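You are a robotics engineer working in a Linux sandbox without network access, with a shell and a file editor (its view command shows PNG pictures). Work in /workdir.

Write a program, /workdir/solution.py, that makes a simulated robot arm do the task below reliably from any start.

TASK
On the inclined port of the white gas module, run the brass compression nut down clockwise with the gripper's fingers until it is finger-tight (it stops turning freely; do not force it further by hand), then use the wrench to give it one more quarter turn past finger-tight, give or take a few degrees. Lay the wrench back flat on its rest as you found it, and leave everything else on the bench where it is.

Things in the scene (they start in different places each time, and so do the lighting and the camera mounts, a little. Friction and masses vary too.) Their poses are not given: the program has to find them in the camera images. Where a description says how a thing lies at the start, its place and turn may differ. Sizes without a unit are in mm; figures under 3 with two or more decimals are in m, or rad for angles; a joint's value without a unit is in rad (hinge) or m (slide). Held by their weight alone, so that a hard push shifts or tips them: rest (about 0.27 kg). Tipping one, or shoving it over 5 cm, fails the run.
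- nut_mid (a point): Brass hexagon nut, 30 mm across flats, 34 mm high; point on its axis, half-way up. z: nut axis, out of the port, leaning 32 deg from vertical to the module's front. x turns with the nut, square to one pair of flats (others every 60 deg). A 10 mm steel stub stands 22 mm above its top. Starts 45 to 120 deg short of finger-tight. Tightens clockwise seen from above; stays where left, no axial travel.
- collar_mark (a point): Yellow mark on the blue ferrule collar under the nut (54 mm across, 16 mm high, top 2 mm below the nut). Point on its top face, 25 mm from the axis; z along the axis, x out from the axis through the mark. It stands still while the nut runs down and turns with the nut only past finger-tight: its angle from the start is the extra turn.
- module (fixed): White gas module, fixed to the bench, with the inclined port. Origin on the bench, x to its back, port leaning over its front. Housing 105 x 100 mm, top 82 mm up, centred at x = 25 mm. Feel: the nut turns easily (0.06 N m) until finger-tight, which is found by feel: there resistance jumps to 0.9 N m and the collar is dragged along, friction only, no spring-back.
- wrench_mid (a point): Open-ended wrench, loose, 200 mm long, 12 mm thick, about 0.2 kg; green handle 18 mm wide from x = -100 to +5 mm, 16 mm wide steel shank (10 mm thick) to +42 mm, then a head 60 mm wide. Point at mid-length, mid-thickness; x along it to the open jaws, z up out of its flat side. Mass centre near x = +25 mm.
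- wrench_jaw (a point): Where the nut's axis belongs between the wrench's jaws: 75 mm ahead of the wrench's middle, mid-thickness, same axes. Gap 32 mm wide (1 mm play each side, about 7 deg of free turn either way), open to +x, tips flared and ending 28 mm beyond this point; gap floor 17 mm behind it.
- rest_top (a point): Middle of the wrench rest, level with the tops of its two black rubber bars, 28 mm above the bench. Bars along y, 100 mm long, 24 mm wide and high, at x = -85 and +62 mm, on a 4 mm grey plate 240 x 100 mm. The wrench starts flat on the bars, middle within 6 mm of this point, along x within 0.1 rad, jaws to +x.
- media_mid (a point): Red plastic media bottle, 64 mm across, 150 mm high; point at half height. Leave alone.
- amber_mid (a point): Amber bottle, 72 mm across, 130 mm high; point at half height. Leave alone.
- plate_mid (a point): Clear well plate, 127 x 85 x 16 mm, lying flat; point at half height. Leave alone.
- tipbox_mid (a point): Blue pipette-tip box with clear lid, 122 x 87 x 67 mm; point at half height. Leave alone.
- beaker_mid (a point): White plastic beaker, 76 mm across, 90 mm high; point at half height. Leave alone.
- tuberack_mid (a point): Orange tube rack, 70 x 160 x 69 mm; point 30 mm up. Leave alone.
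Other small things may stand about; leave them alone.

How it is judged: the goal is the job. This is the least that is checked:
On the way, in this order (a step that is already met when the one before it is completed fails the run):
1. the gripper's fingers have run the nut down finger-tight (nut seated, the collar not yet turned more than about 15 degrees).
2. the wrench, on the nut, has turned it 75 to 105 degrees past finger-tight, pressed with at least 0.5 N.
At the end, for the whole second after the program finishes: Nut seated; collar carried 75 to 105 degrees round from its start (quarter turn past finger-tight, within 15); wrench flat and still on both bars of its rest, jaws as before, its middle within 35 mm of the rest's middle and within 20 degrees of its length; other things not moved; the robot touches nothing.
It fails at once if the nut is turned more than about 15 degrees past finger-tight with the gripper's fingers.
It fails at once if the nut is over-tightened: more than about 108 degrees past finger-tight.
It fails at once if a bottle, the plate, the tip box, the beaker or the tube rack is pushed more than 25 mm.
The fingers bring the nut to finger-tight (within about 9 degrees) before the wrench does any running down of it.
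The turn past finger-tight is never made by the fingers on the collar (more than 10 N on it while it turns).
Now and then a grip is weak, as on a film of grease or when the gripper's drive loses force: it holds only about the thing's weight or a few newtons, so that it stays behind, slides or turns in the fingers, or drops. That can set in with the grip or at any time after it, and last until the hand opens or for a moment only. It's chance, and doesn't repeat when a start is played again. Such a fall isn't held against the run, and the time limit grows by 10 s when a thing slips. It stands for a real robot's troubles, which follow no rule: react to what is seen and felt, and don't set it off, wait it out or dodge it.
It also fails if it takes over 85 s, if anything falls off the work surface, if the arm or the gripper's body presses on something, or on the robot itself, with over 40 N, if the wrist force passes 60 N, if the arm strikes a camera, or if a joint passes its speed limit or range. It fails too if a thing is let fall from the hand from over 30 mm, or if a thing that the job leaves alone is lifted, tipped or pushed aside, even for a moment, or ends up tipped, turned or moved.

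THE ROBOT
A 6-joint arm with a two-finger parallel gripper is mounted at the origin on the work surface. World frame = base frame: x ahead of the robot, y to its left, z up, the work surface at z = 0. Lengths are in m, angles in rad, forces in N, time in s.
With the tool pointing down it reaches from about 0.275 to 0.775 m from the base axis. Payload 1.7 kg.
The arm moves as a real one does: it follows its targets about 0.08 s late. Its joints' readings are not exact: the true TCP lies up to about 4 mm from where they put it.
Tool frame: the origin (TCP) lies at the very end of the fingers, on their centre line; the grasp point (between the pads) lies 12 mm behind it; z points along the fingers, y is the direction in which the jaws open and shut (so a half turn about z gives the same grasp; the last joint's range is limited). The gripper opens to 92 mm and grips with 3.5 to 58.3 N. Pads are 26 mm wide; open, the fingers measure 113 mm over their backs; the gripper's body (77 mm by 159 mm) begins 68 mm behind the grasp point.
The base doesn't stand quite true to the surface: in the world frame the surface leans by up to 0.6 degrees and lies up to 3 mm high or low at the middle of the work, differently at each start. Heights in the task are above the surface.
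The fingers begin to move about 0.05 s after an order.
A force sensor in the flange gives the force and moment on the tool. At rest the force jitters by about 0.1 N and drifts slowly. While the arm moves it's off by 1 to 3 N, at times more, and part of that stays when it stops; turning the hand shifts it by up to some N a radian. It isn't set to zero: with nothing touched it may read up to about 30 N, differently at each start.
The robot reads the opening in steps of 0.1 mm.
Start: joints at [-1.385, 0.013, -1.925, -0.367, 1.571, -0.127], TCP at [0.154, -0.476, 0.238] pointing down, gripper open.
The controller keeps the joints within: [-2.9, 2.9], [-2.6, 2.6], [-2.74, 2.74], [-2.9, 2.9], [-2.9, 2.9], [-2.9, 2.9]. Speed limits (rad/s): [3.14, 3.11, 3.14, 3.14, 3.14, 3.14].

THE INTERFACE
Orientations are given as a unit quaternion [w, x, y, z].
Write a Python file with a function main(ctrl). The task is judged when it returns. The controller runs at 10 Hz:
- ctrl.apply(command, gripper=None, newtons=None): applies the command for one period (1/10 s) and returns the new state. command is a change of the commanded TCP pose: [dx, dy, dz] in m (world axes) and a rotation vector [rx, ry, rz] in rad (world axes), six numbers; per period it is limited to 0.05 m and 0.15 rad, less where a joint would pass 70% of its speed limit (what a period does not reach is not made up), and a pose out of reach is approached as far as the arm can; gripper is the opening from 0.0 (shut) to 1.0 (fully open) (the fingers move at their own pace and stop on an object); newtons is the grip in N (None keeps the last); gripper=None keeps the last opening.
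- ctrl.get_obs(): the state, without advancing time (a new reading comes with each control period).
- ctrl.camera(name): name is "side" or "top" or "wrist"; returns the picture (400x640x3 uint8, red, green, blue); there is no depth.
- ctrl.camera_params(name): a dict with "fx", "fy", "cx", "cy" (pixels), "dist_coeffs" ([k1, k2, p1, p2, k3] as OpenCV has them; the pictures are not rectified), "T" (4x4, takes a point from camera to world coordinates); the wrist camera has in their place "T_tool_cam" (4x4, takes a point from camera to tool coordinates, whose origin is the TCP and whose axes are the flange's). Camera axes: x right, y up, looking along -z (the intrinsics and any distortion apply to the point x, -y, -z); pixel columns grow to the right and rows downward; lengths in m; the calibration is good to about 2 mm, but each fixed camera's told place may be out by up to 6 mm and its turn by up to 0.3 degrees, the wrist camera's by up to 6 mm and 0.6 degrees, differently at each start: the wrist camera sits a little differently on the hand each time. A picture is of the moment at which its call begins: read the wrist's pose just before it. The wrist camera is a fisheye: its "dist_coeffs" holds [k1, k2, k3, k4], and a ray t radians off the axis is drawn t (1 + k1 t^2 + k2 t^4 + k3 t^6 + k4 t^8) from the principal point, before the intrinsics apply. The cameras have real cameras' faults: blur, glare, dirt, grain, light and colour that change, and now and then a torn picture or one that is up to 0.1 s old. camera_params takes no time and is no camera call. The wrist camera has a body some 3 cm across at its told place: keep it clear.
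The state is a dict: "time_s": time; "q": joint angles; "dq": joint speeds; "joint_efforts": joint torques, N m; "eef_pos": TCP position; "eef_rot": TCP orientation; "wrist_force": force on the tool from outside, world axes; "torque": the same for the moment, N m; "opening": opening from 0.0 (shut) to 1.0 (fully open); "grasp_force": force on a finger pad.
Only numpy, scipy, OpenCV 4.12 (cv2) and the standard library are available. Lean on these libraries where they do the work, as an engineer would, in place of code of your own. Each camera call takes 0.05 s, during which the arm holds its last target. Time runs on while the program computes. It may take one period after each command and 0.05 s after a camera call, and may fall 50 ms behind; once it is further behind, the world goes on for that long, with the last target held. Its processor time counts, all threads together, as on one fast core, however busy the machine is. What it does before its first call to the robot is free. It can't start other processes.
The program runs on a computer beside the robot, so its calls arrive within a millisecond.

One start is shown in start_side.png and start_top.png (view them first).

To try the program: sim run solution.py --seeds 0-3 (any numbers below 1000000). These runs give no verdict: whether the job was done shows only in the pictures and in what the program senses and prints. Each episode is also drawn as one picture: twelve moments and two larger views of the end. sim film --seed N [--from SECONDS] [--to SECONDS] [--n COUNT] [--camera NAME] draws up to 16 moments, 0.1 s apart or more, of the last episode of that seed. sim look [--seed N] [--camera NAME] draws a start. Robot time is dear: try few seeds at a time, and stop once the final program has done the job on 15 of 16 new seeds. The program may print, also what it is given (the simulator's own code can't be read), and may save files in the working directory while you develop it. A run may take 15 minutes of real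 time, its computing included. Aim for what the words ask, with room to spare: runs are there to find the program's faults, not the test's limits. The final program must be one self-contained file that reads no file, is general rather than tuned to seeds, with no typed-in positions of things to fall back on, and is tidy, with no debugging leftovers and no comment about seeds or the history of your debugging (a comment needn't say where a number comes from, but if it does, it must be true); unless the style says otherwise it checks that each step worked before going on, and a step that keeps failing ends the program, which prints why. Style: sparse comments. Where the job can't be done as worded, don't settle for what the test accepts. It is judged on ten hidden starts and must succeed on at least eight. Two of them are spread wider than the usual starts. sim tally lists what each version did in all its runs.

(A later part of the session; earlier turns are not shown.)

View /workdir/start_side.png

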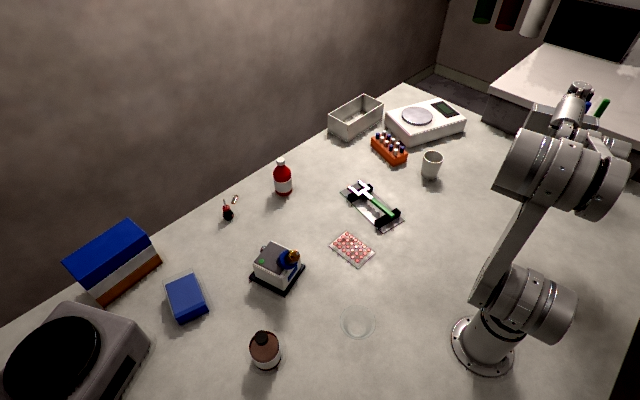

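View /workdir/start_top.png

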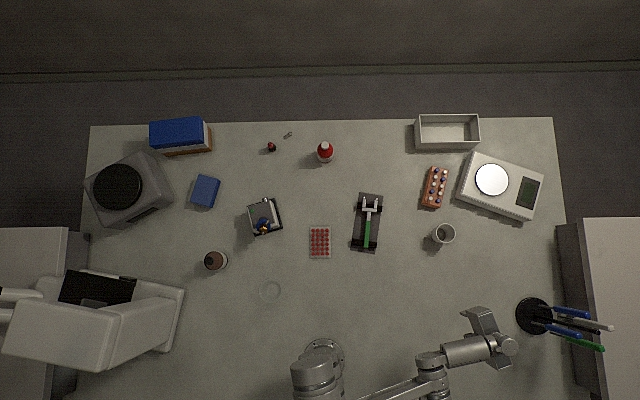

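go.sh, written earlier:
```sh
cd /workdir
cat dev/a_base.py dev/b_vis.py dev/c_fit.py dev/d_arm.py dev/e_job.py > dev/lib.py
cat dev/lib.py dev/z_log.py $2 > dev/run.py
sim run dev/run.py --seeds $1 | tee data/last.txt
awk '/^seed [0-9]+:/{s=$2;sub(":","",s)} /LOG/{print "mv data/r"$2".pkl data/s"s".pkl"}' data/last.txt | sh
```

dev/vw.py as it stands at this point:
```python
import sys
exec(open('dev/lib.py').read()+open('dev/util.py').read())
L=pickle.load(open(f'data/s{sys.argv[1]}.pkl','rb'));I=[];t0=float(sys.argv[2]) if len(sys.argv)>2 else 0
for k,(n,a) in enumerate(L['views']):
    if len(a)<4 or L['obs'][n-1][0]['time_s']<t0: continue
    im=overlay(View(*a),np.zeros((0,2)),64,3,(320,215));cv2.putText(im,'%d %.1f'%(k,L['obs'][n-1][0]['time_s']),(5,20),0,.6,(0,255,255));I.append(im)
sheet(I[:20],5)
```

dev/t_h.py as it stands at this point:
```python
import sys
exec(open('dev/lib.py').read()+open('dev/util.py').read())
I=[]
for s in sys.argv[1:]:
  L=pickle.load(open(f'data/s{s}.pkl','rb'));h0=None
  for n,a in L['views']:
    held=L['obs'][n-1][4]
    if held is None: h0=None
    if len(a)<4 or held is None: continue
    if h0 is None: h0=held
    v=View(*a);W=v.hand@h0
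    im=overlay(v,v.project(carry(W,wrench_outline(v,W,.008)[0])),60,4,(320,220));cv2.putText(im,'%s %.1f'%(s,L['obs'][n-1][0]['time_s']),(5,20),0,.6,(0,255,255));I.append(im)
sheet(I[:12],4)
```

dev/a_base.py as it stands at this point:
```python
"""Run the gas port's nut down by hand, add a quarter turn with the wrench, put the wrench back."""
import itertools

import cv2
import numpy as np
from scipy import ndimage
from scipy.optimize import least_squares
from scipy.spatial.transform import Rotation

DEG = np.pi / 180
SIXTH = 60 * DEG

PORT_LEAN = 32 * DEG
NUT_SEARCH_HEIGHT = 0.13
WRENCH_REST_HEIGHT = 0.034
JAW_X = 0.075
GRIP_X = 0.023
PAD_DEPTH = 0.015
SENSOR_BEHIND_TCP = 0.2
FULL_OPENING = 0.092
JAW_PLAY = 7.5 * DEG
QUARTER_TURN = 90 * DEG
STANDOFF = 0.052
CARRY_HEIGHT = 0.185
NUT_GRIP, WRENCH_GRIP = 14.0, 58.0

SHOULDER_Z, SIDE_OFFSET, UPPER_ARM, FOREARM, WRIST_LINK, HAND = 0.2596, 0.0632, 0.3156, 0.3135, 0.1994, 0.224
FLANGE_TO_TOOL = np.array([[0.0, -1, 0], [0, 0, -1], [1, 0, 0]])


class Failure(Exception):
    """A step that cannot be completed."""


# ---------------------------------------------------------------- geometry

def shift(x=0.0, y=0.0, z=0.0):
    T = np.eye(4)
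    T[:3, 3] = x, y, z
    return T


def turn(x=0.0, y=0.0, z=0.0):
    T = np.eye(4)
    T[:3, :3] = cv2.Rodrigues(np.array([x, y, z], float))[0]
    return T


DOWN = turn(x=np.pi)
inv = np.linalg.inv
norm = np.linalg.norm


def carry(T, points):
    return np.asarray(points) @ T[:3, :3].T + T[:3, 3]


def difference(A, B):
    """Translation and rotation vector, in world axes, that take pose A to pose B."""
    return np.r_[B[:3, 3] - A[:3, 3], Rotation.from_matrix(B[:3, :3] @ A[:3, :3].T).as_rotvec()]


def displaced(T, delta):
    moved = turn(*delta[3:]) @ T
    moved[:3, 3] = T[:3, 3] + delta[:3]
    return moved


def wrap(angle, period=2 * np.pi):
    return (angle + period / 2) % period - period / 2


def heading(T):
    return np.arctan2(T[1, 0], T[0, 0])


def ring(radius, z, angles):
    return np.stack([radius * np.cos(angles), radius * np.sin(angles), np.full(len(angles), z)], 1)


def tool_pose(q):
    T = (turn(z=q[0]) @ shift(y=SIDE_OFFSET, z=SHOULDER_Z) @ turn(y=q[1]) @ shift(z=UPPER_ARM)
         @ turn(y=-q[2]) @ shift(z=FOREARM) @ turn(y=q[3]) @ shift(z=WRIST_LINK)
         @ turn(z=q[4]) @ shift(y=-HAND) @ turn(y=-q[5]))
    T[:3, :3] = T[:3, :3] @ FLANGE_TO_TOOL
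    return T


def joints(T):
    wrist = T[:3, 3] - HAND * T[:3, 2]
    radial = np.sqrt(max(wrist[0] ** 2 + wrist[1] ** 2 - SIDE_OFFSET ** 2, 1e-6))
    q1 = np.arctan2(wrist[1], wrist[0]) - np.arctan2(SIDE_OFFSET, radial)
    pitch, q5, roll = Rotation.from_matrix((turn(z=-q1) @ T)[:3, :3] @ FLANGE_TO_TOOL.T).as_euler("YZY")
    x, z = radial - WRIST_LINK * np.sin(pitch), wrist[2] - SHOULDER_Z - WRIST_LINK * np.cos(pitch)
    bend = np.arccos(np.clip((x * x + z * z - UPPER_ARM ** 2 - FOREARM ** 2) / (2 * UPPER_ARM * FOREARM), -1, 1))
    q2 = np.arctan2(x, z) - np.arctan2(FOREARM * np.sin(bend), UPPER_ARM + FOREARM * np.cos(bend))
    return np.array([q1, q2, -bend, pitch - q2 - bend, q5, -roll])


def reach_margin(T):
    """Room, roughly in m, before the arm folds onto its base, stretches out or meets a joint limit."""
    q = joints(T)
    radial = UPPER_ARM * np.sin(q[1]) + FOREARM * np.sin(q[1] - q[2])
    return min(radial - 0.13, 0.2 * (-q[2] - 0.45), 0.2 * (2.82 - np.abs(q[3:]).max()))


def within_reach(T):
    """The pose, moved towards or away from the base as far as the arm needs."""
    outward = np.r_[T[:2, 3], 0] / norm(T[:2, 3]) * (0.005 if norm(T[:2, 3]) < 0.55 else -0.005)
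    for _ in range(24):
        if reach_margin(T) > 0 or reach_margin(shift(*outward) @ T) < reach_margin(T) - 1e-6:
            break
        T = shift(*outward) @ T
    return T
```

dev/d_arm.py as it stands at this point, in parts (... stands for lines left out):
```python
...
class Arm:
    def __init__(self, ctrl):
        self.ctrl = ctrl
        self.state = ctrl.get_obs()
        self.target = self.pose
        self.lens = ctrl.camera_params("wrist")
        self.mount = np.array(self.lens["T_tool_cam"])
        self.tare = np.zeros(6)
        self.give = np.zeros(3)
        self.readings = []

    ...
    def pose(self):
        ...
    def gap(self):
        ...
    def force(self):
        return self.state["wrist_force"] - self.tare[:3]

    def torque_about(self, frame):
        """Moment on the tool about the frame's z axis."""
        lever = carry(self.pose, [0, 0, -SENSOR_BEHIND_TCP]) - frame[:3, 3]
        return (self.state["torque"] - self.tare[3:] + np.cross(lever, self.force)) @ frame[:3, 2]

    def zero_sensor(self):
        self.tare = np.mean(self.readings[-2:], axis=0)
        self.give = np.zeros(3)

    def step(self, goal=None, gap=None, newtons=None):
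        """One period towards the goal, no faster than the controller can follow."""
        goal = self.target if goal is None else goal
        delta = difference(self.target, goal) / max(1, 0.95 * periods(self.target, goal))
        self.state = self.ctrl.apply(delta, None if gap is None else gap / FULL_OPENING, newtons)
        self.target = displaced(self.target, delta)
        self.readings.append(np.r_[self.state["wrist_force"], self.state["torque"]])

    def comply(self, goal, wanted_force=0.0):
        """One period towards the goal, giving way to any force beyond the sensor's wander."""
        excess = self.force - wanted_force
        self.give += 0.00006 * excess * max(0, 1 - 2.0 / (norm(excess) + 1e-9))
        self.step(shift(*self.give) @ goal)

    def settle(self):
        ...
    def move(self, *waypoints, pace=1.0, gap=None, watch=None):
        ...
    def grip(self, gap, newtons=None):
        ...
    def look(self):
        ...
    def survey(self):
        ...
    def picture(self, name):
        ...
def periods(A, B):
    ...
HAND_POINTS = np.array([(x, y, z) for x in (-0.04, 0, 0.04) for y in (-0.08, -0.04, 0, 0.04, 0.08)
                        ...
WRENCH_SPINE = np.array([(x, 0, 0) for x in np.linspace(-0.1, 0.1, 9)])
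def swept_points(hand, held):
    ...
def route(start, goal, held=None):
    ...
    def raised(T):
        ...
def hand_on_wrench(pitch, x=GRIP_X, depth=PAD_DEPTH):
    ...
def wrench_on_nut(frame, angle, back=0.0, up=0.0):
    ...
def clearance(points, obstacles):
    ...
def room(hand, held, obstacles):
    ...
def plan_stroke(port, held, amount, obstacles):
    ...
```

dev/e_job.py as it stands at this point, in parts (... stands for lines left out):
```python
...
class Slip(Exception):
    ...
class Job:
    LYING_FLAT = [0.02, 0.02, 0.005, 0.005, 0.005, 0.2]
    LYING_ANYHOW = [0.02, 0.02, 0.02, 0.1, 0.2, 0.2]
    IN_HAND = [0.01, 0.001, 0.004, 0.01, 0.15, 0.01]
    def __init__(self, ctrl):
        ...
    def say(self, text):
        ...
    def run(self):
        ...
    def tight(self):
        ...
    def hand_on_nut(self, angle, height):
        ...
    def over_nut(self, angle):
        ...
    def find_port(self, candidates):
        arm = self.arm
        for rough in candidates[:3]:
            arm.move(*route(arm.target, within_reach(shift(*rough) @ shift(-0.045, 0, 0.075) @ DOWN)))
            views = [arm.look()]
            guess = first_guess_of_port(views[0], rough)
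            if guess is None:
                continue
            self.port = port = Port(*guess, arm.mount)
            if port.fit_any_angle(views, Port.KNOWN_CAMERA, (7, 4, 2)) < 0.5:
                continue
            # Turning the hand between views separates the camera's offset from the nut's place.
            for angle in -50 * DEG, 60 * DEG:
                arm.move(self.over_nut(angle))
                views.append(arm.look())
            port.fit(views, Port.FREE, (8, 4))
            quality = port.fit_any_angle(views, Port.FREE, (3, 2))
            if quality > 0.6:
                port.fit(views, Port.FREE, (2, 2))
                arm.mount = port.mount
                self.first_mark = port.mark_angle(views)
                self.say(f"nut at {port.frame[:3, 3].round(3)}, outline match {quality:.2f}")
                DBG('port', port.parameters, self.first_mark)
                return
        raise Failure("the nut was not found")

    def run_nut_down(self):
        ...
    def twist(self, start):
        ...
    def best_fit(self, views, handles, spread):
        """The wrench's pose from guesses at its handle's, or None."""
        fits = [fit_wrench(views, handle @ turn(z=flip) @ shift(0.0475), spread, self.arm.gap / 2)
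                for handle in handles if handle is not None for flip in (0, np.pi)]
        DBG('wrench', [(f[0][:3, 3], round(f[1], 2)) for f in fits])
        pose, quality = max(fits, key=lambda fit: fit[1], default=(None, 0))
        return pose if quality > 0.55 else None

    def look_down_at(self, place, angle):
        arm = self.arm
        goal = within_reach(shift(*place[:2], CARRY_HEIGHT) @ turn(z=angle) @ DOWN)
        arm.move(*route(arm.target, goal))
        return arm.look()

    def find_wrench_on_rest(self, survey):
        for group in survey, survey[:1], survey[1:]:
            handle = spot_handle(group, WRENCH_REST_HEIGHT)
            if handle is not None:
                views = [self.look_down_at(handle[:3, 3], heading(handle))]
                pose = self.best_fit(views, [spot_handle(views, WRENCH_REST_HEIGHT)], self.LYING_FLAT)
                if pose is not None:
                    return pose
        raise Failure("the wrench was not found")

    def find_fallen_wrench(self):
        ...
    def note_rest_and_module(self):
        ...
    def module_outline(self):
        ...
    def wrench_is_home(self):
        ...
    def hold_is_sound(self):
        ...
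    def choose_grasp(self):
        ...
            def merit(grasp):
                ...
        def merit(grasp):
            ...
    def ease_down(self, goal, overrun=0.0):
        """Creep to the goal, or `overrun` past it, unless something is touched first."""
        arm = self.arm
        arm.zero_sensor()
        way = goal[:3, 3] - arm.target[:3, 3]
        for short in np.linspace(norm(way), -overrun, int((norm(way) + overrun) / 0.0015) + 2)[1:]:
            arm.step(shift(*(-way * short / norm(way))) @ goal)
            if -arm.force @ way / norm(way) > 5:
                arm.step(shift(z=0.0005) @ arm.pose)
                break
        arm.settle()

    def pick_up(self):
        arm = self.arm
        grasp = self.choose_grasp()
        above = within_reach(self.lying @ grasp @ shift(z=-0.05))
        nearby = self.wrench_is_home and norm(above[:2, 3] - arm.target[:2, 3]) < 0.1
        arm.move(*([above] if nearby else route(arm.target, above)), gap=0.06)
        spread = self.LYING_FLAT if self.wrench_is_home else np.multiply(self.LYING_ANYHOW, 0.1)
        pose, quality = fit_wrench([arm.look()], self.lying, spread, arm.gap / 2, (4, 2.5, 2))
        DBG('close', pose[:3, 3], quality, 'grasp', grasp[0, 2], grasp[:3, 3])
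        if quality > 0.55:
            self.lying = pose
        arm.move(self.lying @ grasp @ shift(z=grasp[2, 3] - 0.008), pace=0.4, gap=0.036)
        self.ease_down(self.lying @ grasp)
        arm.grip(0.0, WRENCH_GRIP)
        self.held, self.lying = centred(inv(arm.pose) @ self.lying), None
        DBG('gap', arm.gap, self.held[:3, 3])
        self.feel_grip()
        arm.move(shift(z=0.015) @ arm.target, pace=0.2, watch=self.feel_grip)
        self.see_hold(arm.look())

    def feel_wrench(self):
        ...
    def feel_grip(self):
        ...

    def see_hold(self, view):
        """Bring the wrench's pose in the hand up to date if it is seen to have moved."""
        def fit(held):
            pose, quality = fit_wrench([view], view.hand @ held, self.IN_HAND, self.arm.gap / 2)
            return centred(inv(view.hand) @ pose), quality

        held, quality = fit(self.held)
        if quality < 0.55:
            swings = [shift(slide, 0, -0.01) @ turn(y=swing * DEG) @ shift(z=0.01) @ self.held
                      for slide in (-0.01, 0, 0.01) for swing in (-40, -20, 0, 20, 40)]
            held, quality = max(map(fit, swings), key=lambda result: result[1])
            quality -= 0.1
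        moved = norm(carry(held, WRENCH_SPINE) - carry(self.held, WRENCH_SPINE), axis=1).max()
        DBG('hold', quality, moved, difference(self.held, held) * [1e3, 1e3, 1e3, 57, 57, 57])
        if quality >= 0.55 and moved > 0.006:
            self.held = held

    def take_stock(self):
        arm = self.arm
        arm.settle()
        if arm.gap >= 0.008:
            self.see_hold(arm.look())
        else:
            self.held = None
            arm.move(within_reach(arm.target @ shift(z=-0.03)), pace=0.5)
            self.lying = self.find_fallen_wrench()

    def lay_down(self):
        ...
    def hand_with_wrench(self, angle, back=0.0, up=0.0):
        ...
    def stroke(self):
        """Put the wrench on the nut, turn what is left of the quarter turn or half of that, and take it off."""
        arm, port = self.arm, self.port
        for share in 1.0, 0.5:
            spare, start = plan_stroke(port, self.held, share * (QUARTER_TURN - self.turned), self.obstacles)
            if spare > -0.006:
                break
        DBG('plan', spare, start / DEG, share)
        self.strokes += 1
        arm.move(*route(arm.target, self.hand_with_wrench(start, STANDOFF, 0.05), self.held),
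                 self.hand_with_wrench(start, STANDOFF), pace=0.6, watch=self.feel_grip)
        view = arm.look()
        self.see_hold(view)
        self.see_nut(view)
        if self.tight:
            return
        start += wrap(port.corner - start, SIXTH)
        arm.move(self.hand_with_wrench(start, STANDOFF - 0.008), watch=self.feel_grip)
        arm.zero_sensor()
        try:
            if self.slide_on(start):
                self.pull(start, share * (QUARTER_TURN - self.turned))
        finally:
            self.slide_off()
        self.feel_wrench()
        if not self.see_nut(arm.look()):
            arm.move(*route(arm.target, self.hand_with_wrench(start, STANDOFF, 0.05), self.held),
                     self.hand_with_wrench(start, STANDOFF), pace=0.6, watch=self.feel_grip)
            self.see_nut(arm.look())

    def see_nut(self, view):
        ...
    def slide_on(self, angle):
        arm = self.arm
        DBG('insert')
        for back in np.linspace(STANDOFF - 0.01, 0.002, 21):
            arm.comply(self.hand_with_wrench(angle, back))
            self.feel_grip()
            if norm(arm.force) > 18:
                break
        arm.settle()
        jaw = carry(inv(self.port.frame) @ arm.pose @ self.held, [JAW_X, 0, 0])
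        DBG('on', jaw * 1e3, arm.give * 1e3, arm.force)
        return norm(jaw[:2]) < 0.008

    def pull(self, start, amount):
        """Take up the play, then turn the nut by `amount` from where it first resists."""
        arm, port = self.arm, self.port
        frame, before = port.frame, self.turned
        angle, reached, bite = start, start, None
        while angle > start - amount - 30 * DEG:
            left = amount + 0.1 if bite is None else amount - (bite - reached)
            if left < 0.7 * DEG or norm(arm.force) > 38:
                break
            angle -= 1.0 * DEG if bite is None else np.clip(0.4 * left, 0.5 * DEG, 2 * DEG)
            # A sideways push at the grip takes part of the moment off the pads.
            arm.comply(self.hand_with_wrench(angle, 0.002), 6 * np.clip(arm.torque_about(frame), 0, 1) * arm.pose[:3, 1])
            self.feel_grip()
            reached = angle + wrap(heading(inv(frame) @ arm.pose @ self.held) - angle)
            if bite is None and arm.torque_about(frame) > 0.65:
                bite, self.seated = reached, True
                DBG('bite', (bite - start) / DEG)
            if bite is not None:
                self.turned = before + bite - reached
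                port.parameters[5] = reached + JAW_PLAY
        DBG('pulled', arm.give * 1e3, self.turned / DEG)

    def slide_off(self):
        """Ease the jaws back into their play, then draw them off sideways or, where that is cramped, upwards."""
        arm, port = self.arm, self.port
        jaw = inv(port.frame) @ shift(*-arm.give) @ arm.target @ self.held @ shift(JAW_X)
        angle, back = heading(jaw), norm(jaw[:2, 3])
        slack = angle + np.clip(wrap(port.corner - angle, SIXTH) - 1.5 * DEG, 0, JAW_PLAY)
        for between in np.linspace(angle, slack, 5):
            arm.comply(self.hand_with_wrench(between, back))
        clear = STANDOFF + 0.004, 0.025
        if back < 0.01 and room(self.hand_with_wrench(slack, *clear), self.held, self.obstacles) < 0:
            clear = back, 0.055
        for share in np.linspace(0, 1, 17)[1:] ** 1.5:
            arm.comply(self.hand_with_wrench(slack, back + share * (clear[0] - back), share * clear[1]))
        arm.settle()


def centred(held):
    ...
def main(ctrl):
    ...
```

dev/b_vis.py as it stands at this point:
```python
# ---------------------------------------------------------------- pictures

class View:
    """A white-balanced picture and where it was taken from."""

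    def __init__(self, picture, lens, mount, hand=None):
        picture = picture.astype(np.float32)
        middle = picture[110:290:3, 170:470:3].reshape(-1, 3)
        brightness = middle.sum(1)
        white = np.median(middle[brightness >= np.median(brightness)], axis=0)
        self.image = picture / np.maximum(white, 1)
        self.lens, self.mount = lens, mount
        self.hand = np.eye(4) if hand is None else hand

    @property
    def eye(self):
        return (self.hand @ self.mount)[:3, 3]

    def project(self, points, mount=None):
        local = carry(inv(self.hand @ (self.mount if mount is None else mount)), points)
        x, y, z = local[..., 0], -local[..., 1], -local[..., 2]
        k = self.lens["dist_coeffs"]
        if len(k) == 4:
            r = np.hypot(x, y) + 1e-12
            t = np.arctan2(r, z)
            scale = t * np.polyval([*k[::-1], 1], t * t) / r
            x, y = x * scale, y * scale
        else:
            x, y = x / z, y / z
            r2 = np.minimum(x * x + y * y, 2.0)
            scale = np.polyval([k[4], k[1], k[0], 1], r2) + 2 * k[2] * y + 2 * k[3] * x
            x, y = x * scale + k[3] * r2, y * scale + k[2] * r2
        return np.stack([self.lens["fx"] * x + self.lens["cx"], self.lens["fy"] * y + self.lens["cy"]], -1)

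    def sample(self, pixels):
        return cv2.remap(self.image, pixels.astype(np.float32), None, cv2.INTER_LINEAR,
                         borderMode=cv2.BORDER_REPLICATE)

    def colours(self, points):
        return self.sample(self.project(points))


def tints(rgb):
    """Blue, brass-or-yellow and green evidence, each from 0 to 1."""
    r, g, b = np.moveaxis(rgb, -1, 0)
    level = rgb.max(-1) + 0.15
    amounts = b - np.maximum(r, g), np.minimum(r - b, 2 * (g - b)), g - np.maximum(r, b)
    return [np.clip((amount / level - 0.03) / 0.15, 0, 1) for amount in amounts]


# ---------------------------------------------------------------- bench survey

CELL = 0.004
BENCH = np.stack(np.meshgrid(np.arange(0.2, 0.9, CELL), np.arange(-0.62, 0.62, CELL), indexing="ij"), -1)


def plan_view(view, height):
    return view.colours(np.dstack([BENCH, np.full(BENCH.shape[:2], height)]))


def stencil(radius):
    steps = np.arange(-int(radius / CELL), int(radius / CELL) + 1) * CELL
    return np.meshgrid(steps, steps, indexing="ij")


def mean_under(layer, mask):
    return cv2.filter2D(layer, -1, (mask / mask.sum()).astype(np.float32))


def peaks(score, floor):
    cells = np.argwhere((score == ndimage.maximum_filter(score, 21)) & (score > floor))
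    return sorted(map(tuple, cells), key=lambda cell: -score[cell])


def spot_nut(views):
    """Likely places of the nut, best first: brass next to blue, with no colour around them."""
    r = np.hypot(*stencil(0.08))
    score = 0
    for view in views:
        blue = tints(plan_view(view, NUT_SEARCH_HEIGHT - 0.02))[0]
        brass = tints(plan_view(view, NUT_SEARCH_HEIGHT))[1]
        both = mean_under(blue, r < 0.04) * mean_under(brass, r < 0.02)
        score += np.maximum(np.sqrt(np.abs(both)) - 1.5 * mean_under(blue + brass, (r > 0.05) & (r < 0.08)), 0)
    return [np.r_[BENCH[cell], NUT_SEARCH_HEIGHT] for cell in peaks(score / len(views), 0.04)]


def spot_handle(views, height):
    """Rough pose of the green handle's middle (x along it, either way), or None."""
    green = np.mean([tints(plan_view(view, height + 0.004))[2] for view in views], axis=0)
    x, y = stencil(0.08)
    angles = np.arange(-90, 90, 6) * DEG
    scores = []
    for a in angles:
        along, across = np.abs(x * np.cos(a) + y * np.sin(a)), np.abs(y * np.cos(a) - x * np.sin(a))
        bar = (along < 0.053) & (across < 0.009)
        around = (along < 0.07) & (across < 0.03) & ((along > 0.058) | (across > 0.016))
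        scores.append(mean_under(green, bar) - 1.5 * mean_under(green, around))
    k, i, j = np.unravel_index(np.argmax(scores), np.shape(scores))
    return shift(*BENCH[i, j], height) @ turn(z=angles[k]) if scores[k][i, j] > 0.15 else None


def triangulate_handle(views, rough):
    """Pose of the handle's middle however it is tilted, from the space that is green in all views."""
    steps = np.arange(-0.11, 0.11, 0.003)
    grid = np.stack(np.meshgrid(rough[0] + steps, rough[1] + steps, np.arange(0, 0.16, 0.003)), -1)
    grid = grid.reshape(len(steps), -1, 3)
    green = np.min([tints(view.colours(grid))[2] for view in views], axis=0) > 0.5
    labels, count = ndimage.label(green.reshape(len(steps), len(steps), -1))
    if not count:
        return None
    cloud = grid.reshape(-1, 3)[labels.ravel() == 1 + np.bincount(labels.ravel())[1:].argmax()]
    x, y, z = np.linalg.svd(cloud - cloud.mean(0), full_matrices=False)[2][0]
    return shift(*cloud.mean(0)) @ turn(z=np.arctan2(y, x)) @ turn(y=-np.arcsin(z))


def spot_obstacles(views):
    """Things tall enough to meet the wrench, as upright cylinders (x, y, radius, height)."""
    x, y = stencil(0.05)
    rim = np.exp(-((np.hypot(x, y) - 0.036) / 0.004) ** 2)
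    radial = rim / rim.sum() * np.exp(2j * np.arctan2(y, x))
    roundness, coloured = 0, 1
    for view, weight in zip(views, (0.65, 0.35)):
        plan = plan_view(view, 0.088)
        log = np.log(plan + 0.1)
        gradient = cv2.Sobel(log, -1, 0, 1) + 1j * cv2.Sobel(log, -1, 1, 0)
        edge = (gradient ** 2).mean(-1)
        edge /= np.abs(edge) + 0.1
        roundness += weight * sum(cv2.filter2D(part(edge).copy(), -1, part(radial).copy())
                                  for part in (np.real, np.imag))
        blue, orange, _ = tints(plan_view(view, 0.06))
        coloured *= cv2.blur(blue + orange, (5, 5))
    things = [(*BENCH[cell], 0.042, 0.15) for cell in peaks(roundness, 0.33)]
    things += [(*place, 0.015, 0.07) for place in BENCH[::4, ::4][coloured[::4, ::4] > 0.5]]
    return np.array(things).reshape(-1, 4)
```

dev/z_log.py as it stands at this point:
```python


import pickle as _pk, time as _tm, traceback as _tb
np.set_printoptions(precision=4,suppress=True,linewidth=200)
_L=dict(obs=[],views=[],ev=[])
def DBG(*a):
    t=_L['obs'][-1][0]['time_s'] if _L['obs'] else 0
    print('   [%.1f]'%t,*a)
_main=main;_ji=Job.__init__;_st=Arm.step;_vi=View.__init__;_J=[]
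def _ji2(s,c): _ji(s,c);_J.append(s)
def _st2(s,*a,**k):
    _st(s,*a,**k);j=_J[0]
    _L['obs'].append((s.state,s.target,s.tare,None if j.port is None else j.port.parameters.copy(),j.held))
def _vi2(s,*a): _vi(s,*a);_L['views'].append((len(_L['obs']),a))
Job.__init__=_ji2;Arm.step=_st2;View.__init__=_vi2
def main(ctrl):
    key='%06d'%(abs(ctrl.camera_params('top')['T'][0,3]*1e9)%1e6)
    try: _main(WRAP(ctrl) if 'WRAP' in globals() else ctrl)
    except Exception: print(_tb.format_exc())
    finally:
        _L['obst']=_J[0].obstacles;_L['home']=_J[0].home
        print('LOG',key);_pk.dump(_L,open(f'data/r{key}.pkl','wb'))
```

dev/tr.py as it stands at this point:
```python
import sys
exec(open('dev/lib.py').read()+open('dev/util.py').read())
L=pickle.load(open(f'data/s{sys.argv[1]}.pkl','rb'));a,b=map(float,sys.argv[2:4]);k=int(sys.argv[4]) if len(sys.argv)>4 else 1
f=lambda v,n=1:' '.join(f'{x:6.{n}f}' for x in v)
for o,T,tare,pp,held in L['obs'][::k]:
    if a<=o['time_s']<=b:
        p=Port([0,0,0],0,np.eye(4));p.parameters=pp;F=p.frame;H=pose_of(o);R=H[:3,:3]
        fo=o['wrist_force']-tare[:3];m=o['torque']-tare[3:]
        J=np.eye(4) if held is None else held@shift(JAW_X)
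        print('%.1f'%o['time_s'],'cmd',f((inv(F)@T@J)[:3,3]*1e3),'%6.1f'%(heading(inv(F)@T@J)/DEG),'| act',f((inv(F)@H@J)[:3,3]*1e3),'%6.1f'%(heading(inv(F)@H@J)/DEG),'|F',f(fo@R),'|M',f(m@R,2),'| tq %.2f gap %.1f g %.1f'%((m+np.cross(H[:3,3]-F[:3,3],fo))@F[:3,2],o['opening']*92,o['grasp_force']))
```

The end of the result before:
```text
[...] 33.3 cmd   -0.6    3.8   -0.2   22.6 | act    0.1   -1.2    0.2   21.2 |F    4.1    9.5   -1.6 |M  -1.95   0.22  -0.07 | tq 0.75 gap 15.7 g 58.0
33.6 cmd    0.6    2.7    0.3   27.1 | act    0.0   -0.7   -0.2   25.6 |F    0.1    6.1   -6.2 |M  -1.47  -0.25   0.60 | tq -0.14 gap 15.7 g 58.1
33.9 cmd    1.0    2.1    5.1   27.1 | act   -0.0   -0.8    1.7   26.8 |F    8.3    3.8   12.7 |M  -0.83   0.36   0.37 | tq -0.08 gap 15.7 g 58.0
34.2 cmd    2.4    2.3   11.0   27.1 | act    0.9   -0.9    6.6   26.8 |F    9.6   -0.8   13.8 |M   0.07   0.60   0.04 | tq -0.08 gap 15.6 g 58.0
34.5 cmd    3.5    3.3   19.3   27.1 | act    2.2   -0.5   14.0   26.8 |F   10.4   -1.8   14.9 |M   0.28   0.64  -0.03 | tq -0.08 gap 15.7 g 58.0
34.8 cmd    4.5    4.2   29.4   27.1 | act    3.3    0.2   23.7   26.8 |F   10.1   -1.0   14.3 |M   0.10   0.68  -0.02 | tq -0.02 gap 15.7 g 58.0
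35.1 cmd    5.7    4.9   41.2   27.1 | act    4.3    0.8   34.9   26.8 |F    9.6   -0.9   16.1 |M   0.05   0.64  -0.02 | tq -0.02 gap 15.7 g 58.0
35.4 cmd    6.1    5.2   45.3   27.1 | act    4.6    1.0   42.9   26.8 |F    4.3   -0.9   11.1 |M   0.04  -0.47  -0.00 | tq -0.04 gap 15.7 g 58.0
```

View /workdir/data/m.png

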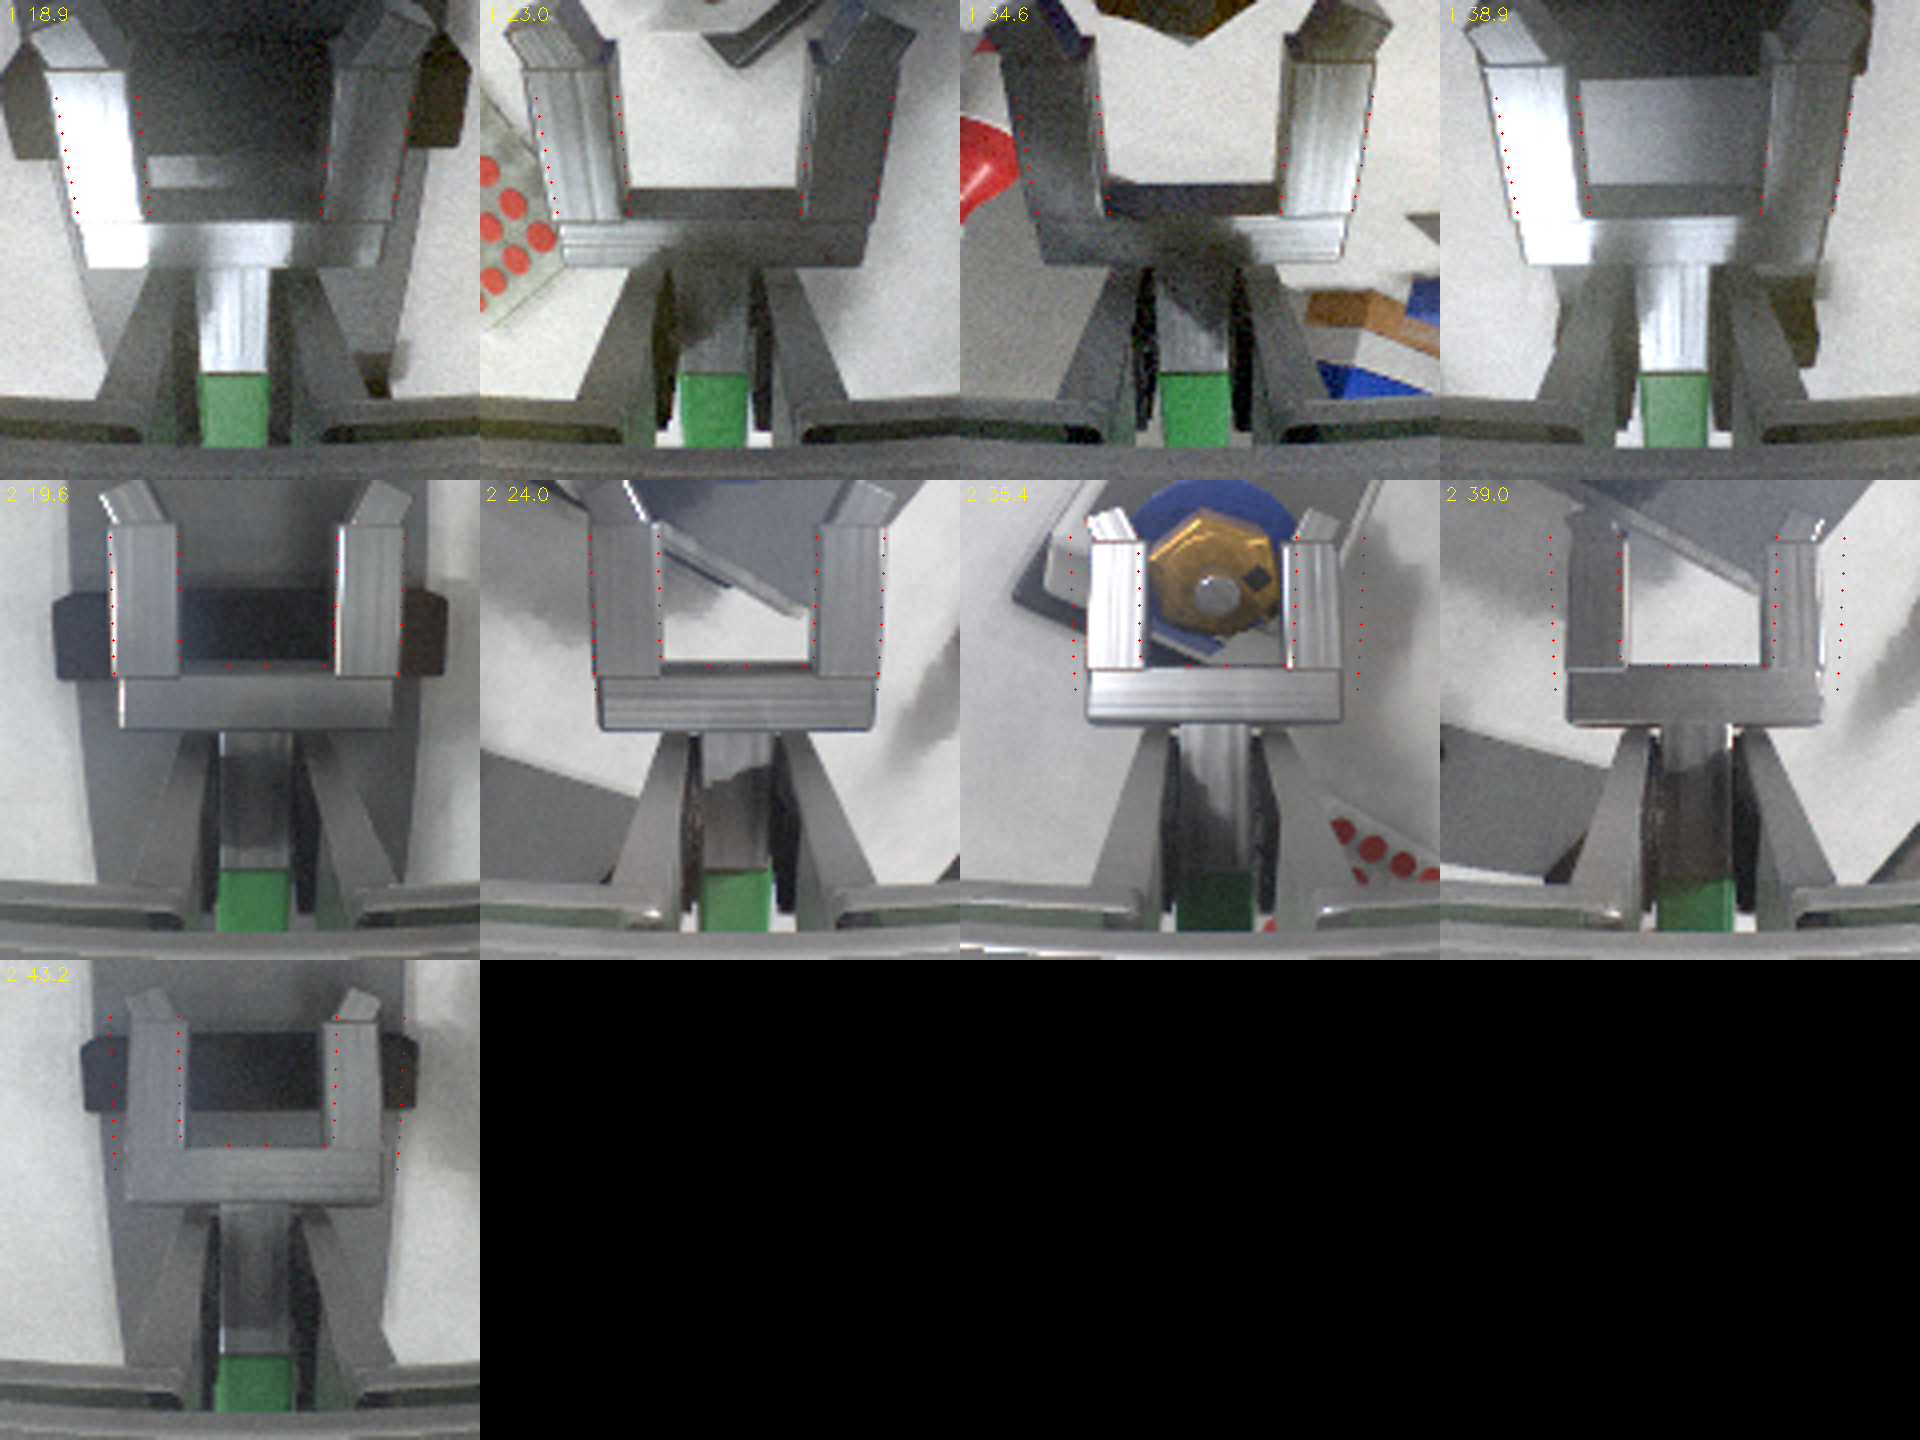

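```bash
cd /workdir; cat > dev/t_f.py <<'E'
exec(open('dev/lib.py').read()+open('dev/util.py').read())
for s,free in ((1,[(0,7.2),(11.2,17.8),(19,23.5),(35,40)]),(2,[(0,8.2),(12.4,18.5),(20,24.5),(35.6,44)])):
    L=pickle.load(open(f'data/s{s}.pkl','rb'));O=[o[0] for o in L['obs']]
    t=np.array([o['time_s'] for o in O]);R=np.array([pose_of(o)[:3,:3] for o in O])
    for key in 'wrist_force','torque':
        F=np.array([o[key] for o in O]);ms=[(t>a)&(t<b) for a,b in free];m=ms[0]|ms[1]
        A=np.concatenate([R,np.broadcast_to(np.eye(3),R.shape)],2)
        x=np.linalg.lstsq(A[m].reshape(-1,6),F[m].ravel())[0];r=F-A@x
        print(s,key,x,np.linalg.lstsq(A[ms[0]].reshape(-1,6),F[ms[0]].ravel())[0])
        for k in ms: print('   ',r[k].mean(0).round(2),r[k].std(0).round(2),'raw',F[k].std(0).round(2))
E
python3 dev/t_f.py
```

```text
1 wrist_force [ 6.8342 -2.1457 -5.273  -3.6978  1.1974 -7.1027] [ 6.8412 -2.2032 -4.7975 -3.8757  1.1631 -6.8228]
    [-0.02  0.05 -0.15] [0.64 0.67 0.87] raw [4.43 4.07 1.58]
    [ 0.02 -0.05  0.17] [0.82 0.83 0.88] raw [2.7  1.16 2.72]
    [ 0.18 -0.11 -1.65] [1.02 0.89 0.88] raw [1.39 2.03 1.96]
    [ 0.05  0.13 -1.18] [0.8  0.87 0.82] raw [4.58 4.63 1.54]
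1 torque [ 0.1549  0.1289 -0.1234 -0.1464  0.1857 -0.0566] [ 0.1266  0.0693 -0.1353 -0.1     0.2635 -0.0713]
    [ 0.02  0.11 -0.02] [0.07 0.13 0.04] raw [0.07 0.15 0.07]
    [-0.02 -0.12  0.02] [0.06 0.21 0.05] raw [0.08 0.23 0.01]
    [-0.17 -0.08  0.03] [0.12 0.26 0.03] raw [0.16 0.23 0.02]
    [-0.12 -0.07  0.07] [0.11 0.39 0.03] raw [0.25 0.4  0.03]
2 wrist_force [ 1.8218 -1.9419 -1.0363 -2.4957 -0.8568 -7.6478] [ 1.9029 -1.9049 -0.8322 -2.6123 -0.9114 -7.5304]
    [-0.   -0.1  -0.05] [0.69 0.85 0.92] raw [1.48 1.57 1.17]
    [0.   0.14 0.07] [0.65 0.72 0.84] raw [0.78 0.76 0.84]
    [ 0.28 -0.08 -1.79] [0.85 0.78 0.79] raw [1.97 0.85 0.86]
    [ 0.1   0.26 -2.4 ] [1.19 0.74 1.67] raw [2.23 1.03 1.73]
2 torque [ 0.1398  0.0806 -0.0382  0.0244  0.1908 -0.0711] [ 0.1332  0.0604 -0.0541  0.0428  0.21   -0.0861]
    [ 0.01  0.03 -0.  ] [0.05 0.13 0.04] raw [0.04 0.18 0.02]
    [-0.02 -0.05  0.  ] [0.05 0.12 0.03] raw [0.05 0.13 0.01]
    [0.01 0.06 0.03] [0.04 0.1  0.03] raw [0.04 0.21 0.02]
    [0.04 0.11 0.02] [0.07 0.21 0.06] raw [0.06 0.28 0.03]
```

```bash
cd /workdir; python3 - <<'E'
exec(open('dev/ed.py').read())
ed('a_base',("JAW_PLAY = 7.5 * DEG","JAW_PLAY = 13 * DEG  # free turn plus wind-up under load"),("SENSOR_BEHIND_TCP = 0.2","SENSOR_BEHIND_TCP = 0.21"))
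ed('d_arm',
("        self.tare = np.zeros(6)\n","        self.turning_bias = np.zeros(3)\n        self.tare = np.zeros(6)\n"),
("        self.readings = []\n","        self.readings, self.attitudes = [], []\n"),
('return self.state["wrist_force"] - self.tare[:3]','return self.readings[-1][:3] - self.tare[:3]'),
("    def zero_sensor(self):",'''    def calibrate_sensor(self):
        """Find, from the free motion so far, the part of the force offset that turns with the hand."""
        model = np.vstack([np.c_[attitude, np.eye(3)] for attitude in self.attitudes])
        self.turning_bias = np.linalg.lstsq(model, np.array(self.readings)[:, :3].ravel(), rcond=None)[0][:3]

    def zero_sensor(self):'''),
('''        self.readings.append(np.r_[self.state["wrist_force"], self.state["torque"]])
''','''        self.attitudes.append(self.pose[:3, :3])
        force = self.state["wrist_force"] - self.attitudes[-1] @ self.turning_bias
        self.readings.append(np.r_[force, self.state["torque"]])
'''),
("def comply(self, goal, wanted_force=0.0)","def comply(self, goal)"),
('''        excess = self.force - wanted_force
        self.give += 0.00006 * excess * max(0, 1 - 2.0 / (norm(excess) + 1e-9))
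''','''        self.give += 0.00007 * self.force * max(0, 1 - 2.0 / (norm(self.force) + 1e-9))
'''))
ed('e_job',
("                arm.mount = port.mount\n","                arm.mount = port.mount\n                arm.calibrate_sensor()\n"),
('''        pose, quality = max(fits, key=lambda fit: fit[1], default=(None, 0))
''','''        pose, quality = max(fits, key=matched_points, default=(None, 0))
'''),
('''or None."""
        fits = [''','''or None."""
        def matched_points(fit):
            return fit[1] * sum(len(wrench_outline(view, fit[0], self.arm.gap / 2)[0]) for view in views)

        fits = ['''),
("self.look_down_at(handle[:3, 3], heading(handle))","self.look_down_at(carry(handle, [-0.02, 0, 0]), heading(handle))"),
("        arm.move(*route(arm.target, goal))\n","        arm.move(*route(arm.target, goal), gap=FULL_OPENING)\n"),
(("        held, quality = fit(self.held)","    def take_stock"),'''        pads = shift(z=-PAD_DEPTH)
        guesses = [shift(slide) @ pads @ turn(y=swing * DEG) @ inv(pads) @ self.held
                   for slide in (-0.009, 0, 0.009) for swing in (-45, -30, -15, 0, 15, 30)]
        held, quality = fit(self.held)
        rival, rival_quality = max(map(fit, guesses), key=lambda result: result[1])
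        DBG('hold', quality, difference(self.held @ shift(GRIP_X), held @ shift(GRIP_X))[::2] * [1e3, 1e3, 57], rival_quality, difference(self.held @ shift(GRIP_X), rival @ shift(GRIP_X))[::2] * [1e3, 1e3, 57])
        if rival_quality > quality + 0.1:
            held, quality = rival, rival_quality
        slide, _, sink, _, swing, _ = np.abs(difference(self.held @ shift(GRIP_X), held @ shift(GRIP_X)))
        if quality > 0.55 and (slide > 0.004 or sink > 0.005 or swing > 6 * DEG):
            DBG('HOLD CHANGED')
            self.held = held

'''),
('''            # A sideways push at the grip takes part of the moment off the pads.
            arm.comply(self.hand_with_wrench(angle, 0.002), 6 * np.clip(arm.torque_about(frame), 0, 1) * arm.pose[:3, 1])
''','''            arm.comply(self.hand_with_wrench(angle, JAW_SHORT))
'''),
("STANDOFF - 0.01, 0.002, 21","STANDOFF - 0.01, JAW_SHORT, 20"),
("frame, before = port.frame, self.turned","frame, before, corner = port.frame, self.turned, port.corner"),
("port.parameters[5] = reached + JAW_PLAY","port.parameters[5] = corner - (bite - reached)"),
("- 1.5 * DEG, 0, JAW_PLAY)","- 2 * DEG, 0, 20 * DEG)"),
("        for between in np.linspace(angle, slack, 5):","        for between in np.minimum(np.linspace(angle, slack + 0.4 * (slack - angle), 9), slack):"),
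("        if not self.see_nut(arm.look()):","        view = arm.look()\n        self.see_hold(view)\n        if not self.see_nut(view):"),
("        arm.move(self.lying @ grasp @ shift(z=grasp[2, 3] - 0.008), pace=0.4, gap=0.036)","        arm.move(self.lying @ grasp @ shift(z=grasp[2, 3] - 0.01), pace=0.4, gap=0.036)"),
("/ 0.0015) + 2)","/ 0.002) + 2)"),
)
ed('a_base',("CARRY_HEIGHT","JAW_SHORT = 0.003  # keeps the gap's floor off the nut's corner\nCARRY_HEIGHT"))
ed('z_log',("(s.state,s.target,s.tare,","(dict(s.state,wrist_force=s.readings[-1][:3]),s.target,s.tare,"))
ed('tr',("np.cross(H[:3,3]-","np.cross(H[:3,3]-.21*H[:3,2]-"))
E
sh dev/go.sh 3-6
```

```text
seed 3: ran (44.91 s, 1.31 s of it while the program computed)
  peaks (forces smoothed over 0.04 s; joint_speed as a share of its limit): {'wrist_N': 23.11, 'joint_speed': 0.46}
  printed:
      5.5 s  nut at [ 0.581 -0.272  0.123], outline match 0.92
       [5.5] port [ 0.5808 -0.2719  0.123   0.0668  0.5644  0.0254 -0.0002  0.     -0.003   0.0003  0.0069  0.0119] 5.515240436302081
       [7.4] gap 0.030043593648031327 [-8.3632  3.5655  1.4708]
       [11.8] felt -72.72415349539104
       [11.8] seen 0.9577464788732394 -73.41986622984514 [ 0.5804 -0.2718  0.1243] 5.515240436302081
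     11.9 s  finger-tight after 74 deg
       [13.9] wrench [(array([0.5746, 0.1712, 0.0311]), np.float64(0.99)), (array([0.4809, 0.1927, 0.0309]), np.float64(1.0))]
       [15.0] close [0.5759 0.1713 0.0322] 0.8095238095238095 grasp 0.0 [ 0.023  0.    -0.015]
       [17.7] gap 0.01567021970850555 [-0.0229  0.     -0.0151]
       [18.4] hold 0.9302325581395349 [-2.0641 -0.5955  0.6602] 0.9302325581395349 [-2.1718 -4.1663 -3.4322]
       [18.4] plan 0.00394325161571015 106.58013377015486 1.0
       [23.3] hold 0.8222222222222222 [1.5104 2.7051 4.3819] 0.8666666666666667 [1.5886 3.6535 5.672 ]
       [23.3] seen 0.8627450980392157 -73.41986622984514 -75.83774908439656 [-0.0909  1.3056  0.8439]
       [23.3] mark 0.0 felt 0.0
       [24.4] insert
       [26.6] on [ 0.696  -3.1263  0.3783] [-0.0313 -0.1688 -0.0577] [-1.0344 -2.4991 -0.8143]
       [27.9] bite -12.07218176612837
       [32.5] pulled [ 0.8503 -1.2539  1.5213] 89.92497763432998
       [35.1] hold 0.7906976744186046 [-0.222   0.0947  1.8447] 0.84 [-13.7097   6.9623   9.0237]
       [35.1] seen 0.9438202247191011 -165.76272671872653 -156.6017189894162 [ 1.7068 -2.2116  0.8631]
       [35.1] mark 85.99999999999999 felt 89.92497763432998
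       [39.3] hold 0.9302325581395349 [-1.7554  1.0476  1.3591] 0.9302325581395349 [-1.8398 -0.8764 -0.69  ]
       [41.5] down [ 0.0005 -0.0001  0.0021]
       [43.5] home 0.9509803921568627 [-0.5463  0.235   1.4517  0.7337 -1.6663 -0.6796]
     43.5 s  done: 86 deg past finger-tight, wrench on its rest
    LOG 096006
seed 4: ran (53.93 s, 1.78 s of it while the program computed)
  peaks (forces smoothed over 0.04 s; joint_speed as a share of its limit): {'wrist_N': 48.71, 'joint_speed': 0.44}
  printed:
      6.9 s  nut at [0.597 0.263 0.128], outline match 0.86
       [6.9] port [ 0.5974  0.2627  0.128  -0.2692  0.5492  0.6594 -0.0011 -0.0017 -0.0102 -0.005   0.0067  0.0056] 5.323254218582705
       [9.3] gap 0.02993552316728301 [-1.0588  0.9954  0.6942]
       [13.2] felt -24.023162760290035
       [13.2] seen 0.9117647058823529 -25.051896368604467 [0.597  0.2626 0.1288] 5.340707511102648
     13.3 s  finger-tight after 62 deg
       [15.1] wrench [(array([ 0.5416, -0.1117,  0.0354]), np.float64(1.0)), (array([ 0.4471, -0.0922,  0.033 ]), np.float64(1.0))]
       [16.3] close [ 0.5412 -0.1121  0.0357] 0.9491525423728814 grasp 0.0 [ 0.023  0.    -0.015]
       [18.9] gap 0.015562149227757232 [-0.0223  0.     -0.0155]
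     19.0 s  slip: the grip is weak
       [19.2] hold 0.9302325581395349 [-1.335   0.8843  1.6185] 0.9767441860465116 [-0.843   5.2191  6.5027]
       [20.3] down [ 0.0001 -0.0005 -0.006 ]
       [22.4] home 0.98989898989899 [ 0.0723  0.394   1.1757  1.6484  0.0343 -0.1683]
       [23.5] close [ 0.5424 -0.112   0.0375] 0.8983050847457628 grasp 0.0 [ 0.023  0.    -0.015]
       [26.1] gap 0.015562149227757232 [-0.0227  0.     -0.0151]
       [26.8] hold 0.9534883720930233 [-2.0012 -0.8925  0.4764] 0.9655172413793104 [-9.2952 -0.4342  0.9669]
       [26.8] plan 0.012388979973375692 154.9481036313955 1.0
       [31.9] hold 0.7954545454545454 [1.2214 0.1478 0.6012] 0.8 [ 1.0072 -3.9149 -4.2068]
       [31.9] seen 0.8061224489795918 -25.051896368604467 -26.24626086277322 [-3.5747  1.6329  1.2505]
       [31.9] mark -0.9999999999999887 felt 0.0
       [33.0] insert
       [35.2] on [ 2.7458 -1.4685  0.3748] [0. 0. 0.] [1.0442 0.2112 0.6487]
       [36.6] bite -13.278848907830444
       [41.2] pulled [ 1.8096  4.7383 -0.3372] 89.55515416967341
       [43.9] hold 0.7555555555555555 [ 1.6121 -0.0146  1.624 ] 0.84 [-10.8962  -2.8781  -1.5572]
       [43.9] seen 0.8505747126436781 -116.80141503244663 -108.8848779733003 [3.47   1.0846 0.1605]
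       [43.9] mark 86.99999999999999 felt 89.55515416967341
       [47.2] hold 0.7441860465116279 [-0.8208 -0.2061  3.4374] 0.8604651162790697 [ -0.8225 -15.9049 -17.3065]
       [47.2] HOLD CHANGED
       [50.2] down [0.0027 0.0025 0.0162]
       [52.5] home 1.0 [5.8569 2.587  0.8196 1.1561 0.5444 0.1457]
     52.5 s  done: 87 deg past finger-tight, wrench on its rest
    LOG 656219
seed 5: stopped at 42.06 s: the force at the wrist passed 60 N (42.06 s, 1.7 s of it while the program computed)
  peaks (forces smoothed over 0.04 s; joint_speed as a share of its limit): {'wrist_N': 60.31, 'joint_speed': 0.45}
  printed:
      5.7 s  nut at [ 0.614 -0.254  0.123], outline match 0.90
       [5.7] port [ 0.6143 -0.2537  0.1227 -0.1092  0.5508  0.4868 -0.0037 -0.0022 -0.0077  0.0003  0.0032  0.0054] 5.358160803622591
       [8.3] gap 0.02993552316728301 [-3.6755  1.828   3.0886]
       [12.4] felt -23.75020252624419
       [12.4] seen 0.927536231884058 -24.935319115739897 [ 0.6141 -0.2535  0.1228] 5.375614096142535
       [15.6] gap 0.030259734609527956 [ 4.4172 -2.6217 -3.7067]
       [16.9] felt -24.935319115739897
       [16.9] seen 0.9420289855072463 -23.39902364046415 [ 0.6144 -0.2534  0.1233] 5.358160803622591
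     17.0 s  finger-tight after 0 deg
       [19.4] wrench [(array([0.5348, 0.3213, 0.0346]), np.float64(1.0)), (array([0.4429, 0.3491, 0.0316]), np.float64(1.0))]
       [20.6] close [0.5345 0.3231 0.0361] 0.9583333333333334 grasp 0.0 [ 0.023  0.    -0.015]
       [23.2] gap 0.01567021970850555 [-0.0227  0.     -0.0153]
       [23.9] hold 0.9555555555555556 [ 2.2565 -0.7119 -0.8815] 0.96 [-13.2476  -1.2394  -0.9199]
       [23.9] plan 0.005657425216668223 96.60097635953584 1.0
       [29.1] hold 0.7441860465116279 [ 0.7486 -0.2325  2.0652] 0.9523809523809523 [-15.5965 -13.9948 -14.004 ]
       [29.1] HOLD CHANGED
       [29.1] seen 0.8787878787878788 -23.39902364046415 -22.401328605789615 [-0.5438  1.4755  2.0786]
       [29.1] mark -1.0000000000000395 felt 0.0
       [30.3] insert
       [32.1] on [  2.6743 -18.9755   1.1802] [ 0.6057 -1.9022 -0.3144] [  5.1995 -18.0597  -3.0706]
       [34.8] hold 0.7058823529411765 [-3.1993 -2.3305  2.1162] 0.84 [ 5.1914  7.6722 13.0217]
       [34.8] HOLD CHANGED
       [34.8] seen 0.8987341772151899 -22.401328605789615 -22.43304246915084 [ 0.5971  0.2317 -0.7268]
       [34.8] mark 0.0 felt -1.0000000000000395
       [39.8] hold 0.8 [-0.5818  3.9902  0.8872] 0.9411764705882353 [ -6.4022 -15.3666 -18.5875]
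       [39.8] HOLD CHANGED
    LOG 274749
seed 6: ran (45.02 s, 1.52 s of it while the program computed)
  peaks (forces smoothed over 0.04 s; joint_speed as a share of its limit): {'wrist_N': 24.08, 'joint_speed': 0.5}
  printed:
      6.5 s  nut at [0.482 0.233 0.129], outline match 0.76
       [6.5] port [ 0.4817  0.2331  0.1293 -0.0642  0.5496 -0.5181  0.0006 -0.0018 -0.0017  0.0027  0.0069  0.001 ] 5.445427266222308
       [9.1] gap 0.030259734609527956 [-3.3609  0.488   3.462 ]
       [12.7] felt -78.95124248451644
       [12.7] seen 0.8591549295774648 -77.48998615946238 [0.4811 0.2326 0.1308] 5.462880558742252
     12.8 s  finger-tight after 49 deg
       [14.6] wrench [(array([ 0.5717, -0.1391,  0.035 ]), np.float64(0.98)), (array([ 0.4775, -0.1205,  0.0299]), np.float64(1.0))]
       [15.7] close [ 0.5716 -0.1413  0.0349] 0.873015873015873 grasp 0.0 [ 0.023  0.    -0.015]
       [18.4] gap 0.015562149227757232 [-0.0228  0.     -0.0152]
       [19.1] hold 0.9069767441860465 [-0.8828 -0.9787  2.7657] 0.9090909090909091 [-0.3795  4.4122  8.5693]
       [19.1] plan 0.014155060380478628 42.51001384053763 1.0
       [23.1] hold 0.8 [-1.4789  0.9902  2.3008] 0.813953488372093 [-1.6271 -1.9962 -1.0157]
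       [23.1] seen 0.875 -77.48998615946238 -77.24500073766882 [0.5814 2.2717 1.9474]
       [23.1] mark 0.0 felt 0.0
       [24.3] insert
       [26.5] on [-1.3632 -2.0643  0.8137] [0. 0. 0.] [ 0.3678 -0.1031  0.0279]
       [28.1] bite -15.321039321506268
       [32.7] pulled [ 0.6671 -4.0488  3.6523] 89.74346111302931
       [35.4] hold 0.6 [-1.7685  3.1079  0.1569] 0.6444444444444445 [-1.8188  3.1238  0.037 ]
       [35.4] seen 0.8421052631578947 -166.98846185069814 -158.40561338543048 [ 0.4407 -3.4267  0.0278]
       [35.4] mark 85.99999999999994 felt 89.74346111302931
       [39.3] hold 0.9772727272727273 [-0.4846 -0.4722  2.4876] 0.9777777777777777 [-0.2477  1.6702  5.0323]
       [41.6] down [ 0.0004 -0.0004  0.0004]
       [43.6] home 0.9805825242718447 [ 0.8227  0.597   1.6978  3.3786 -0.3195  0.2314]
     43.6 s  done: 86 deg past finger-tight, wrench on its rest
    LOG 464875
seed 3 drawn, picture: /workdir/pics/film_9_3.png
seed 4 drawn, picture: /workdir/pics/film_9_4.png
seed 5 drawn, picture: /workdir/pics/film_9_5.png
seed 6 drawn, picture: /workdir/pics/film_9_6.png
4 run
```

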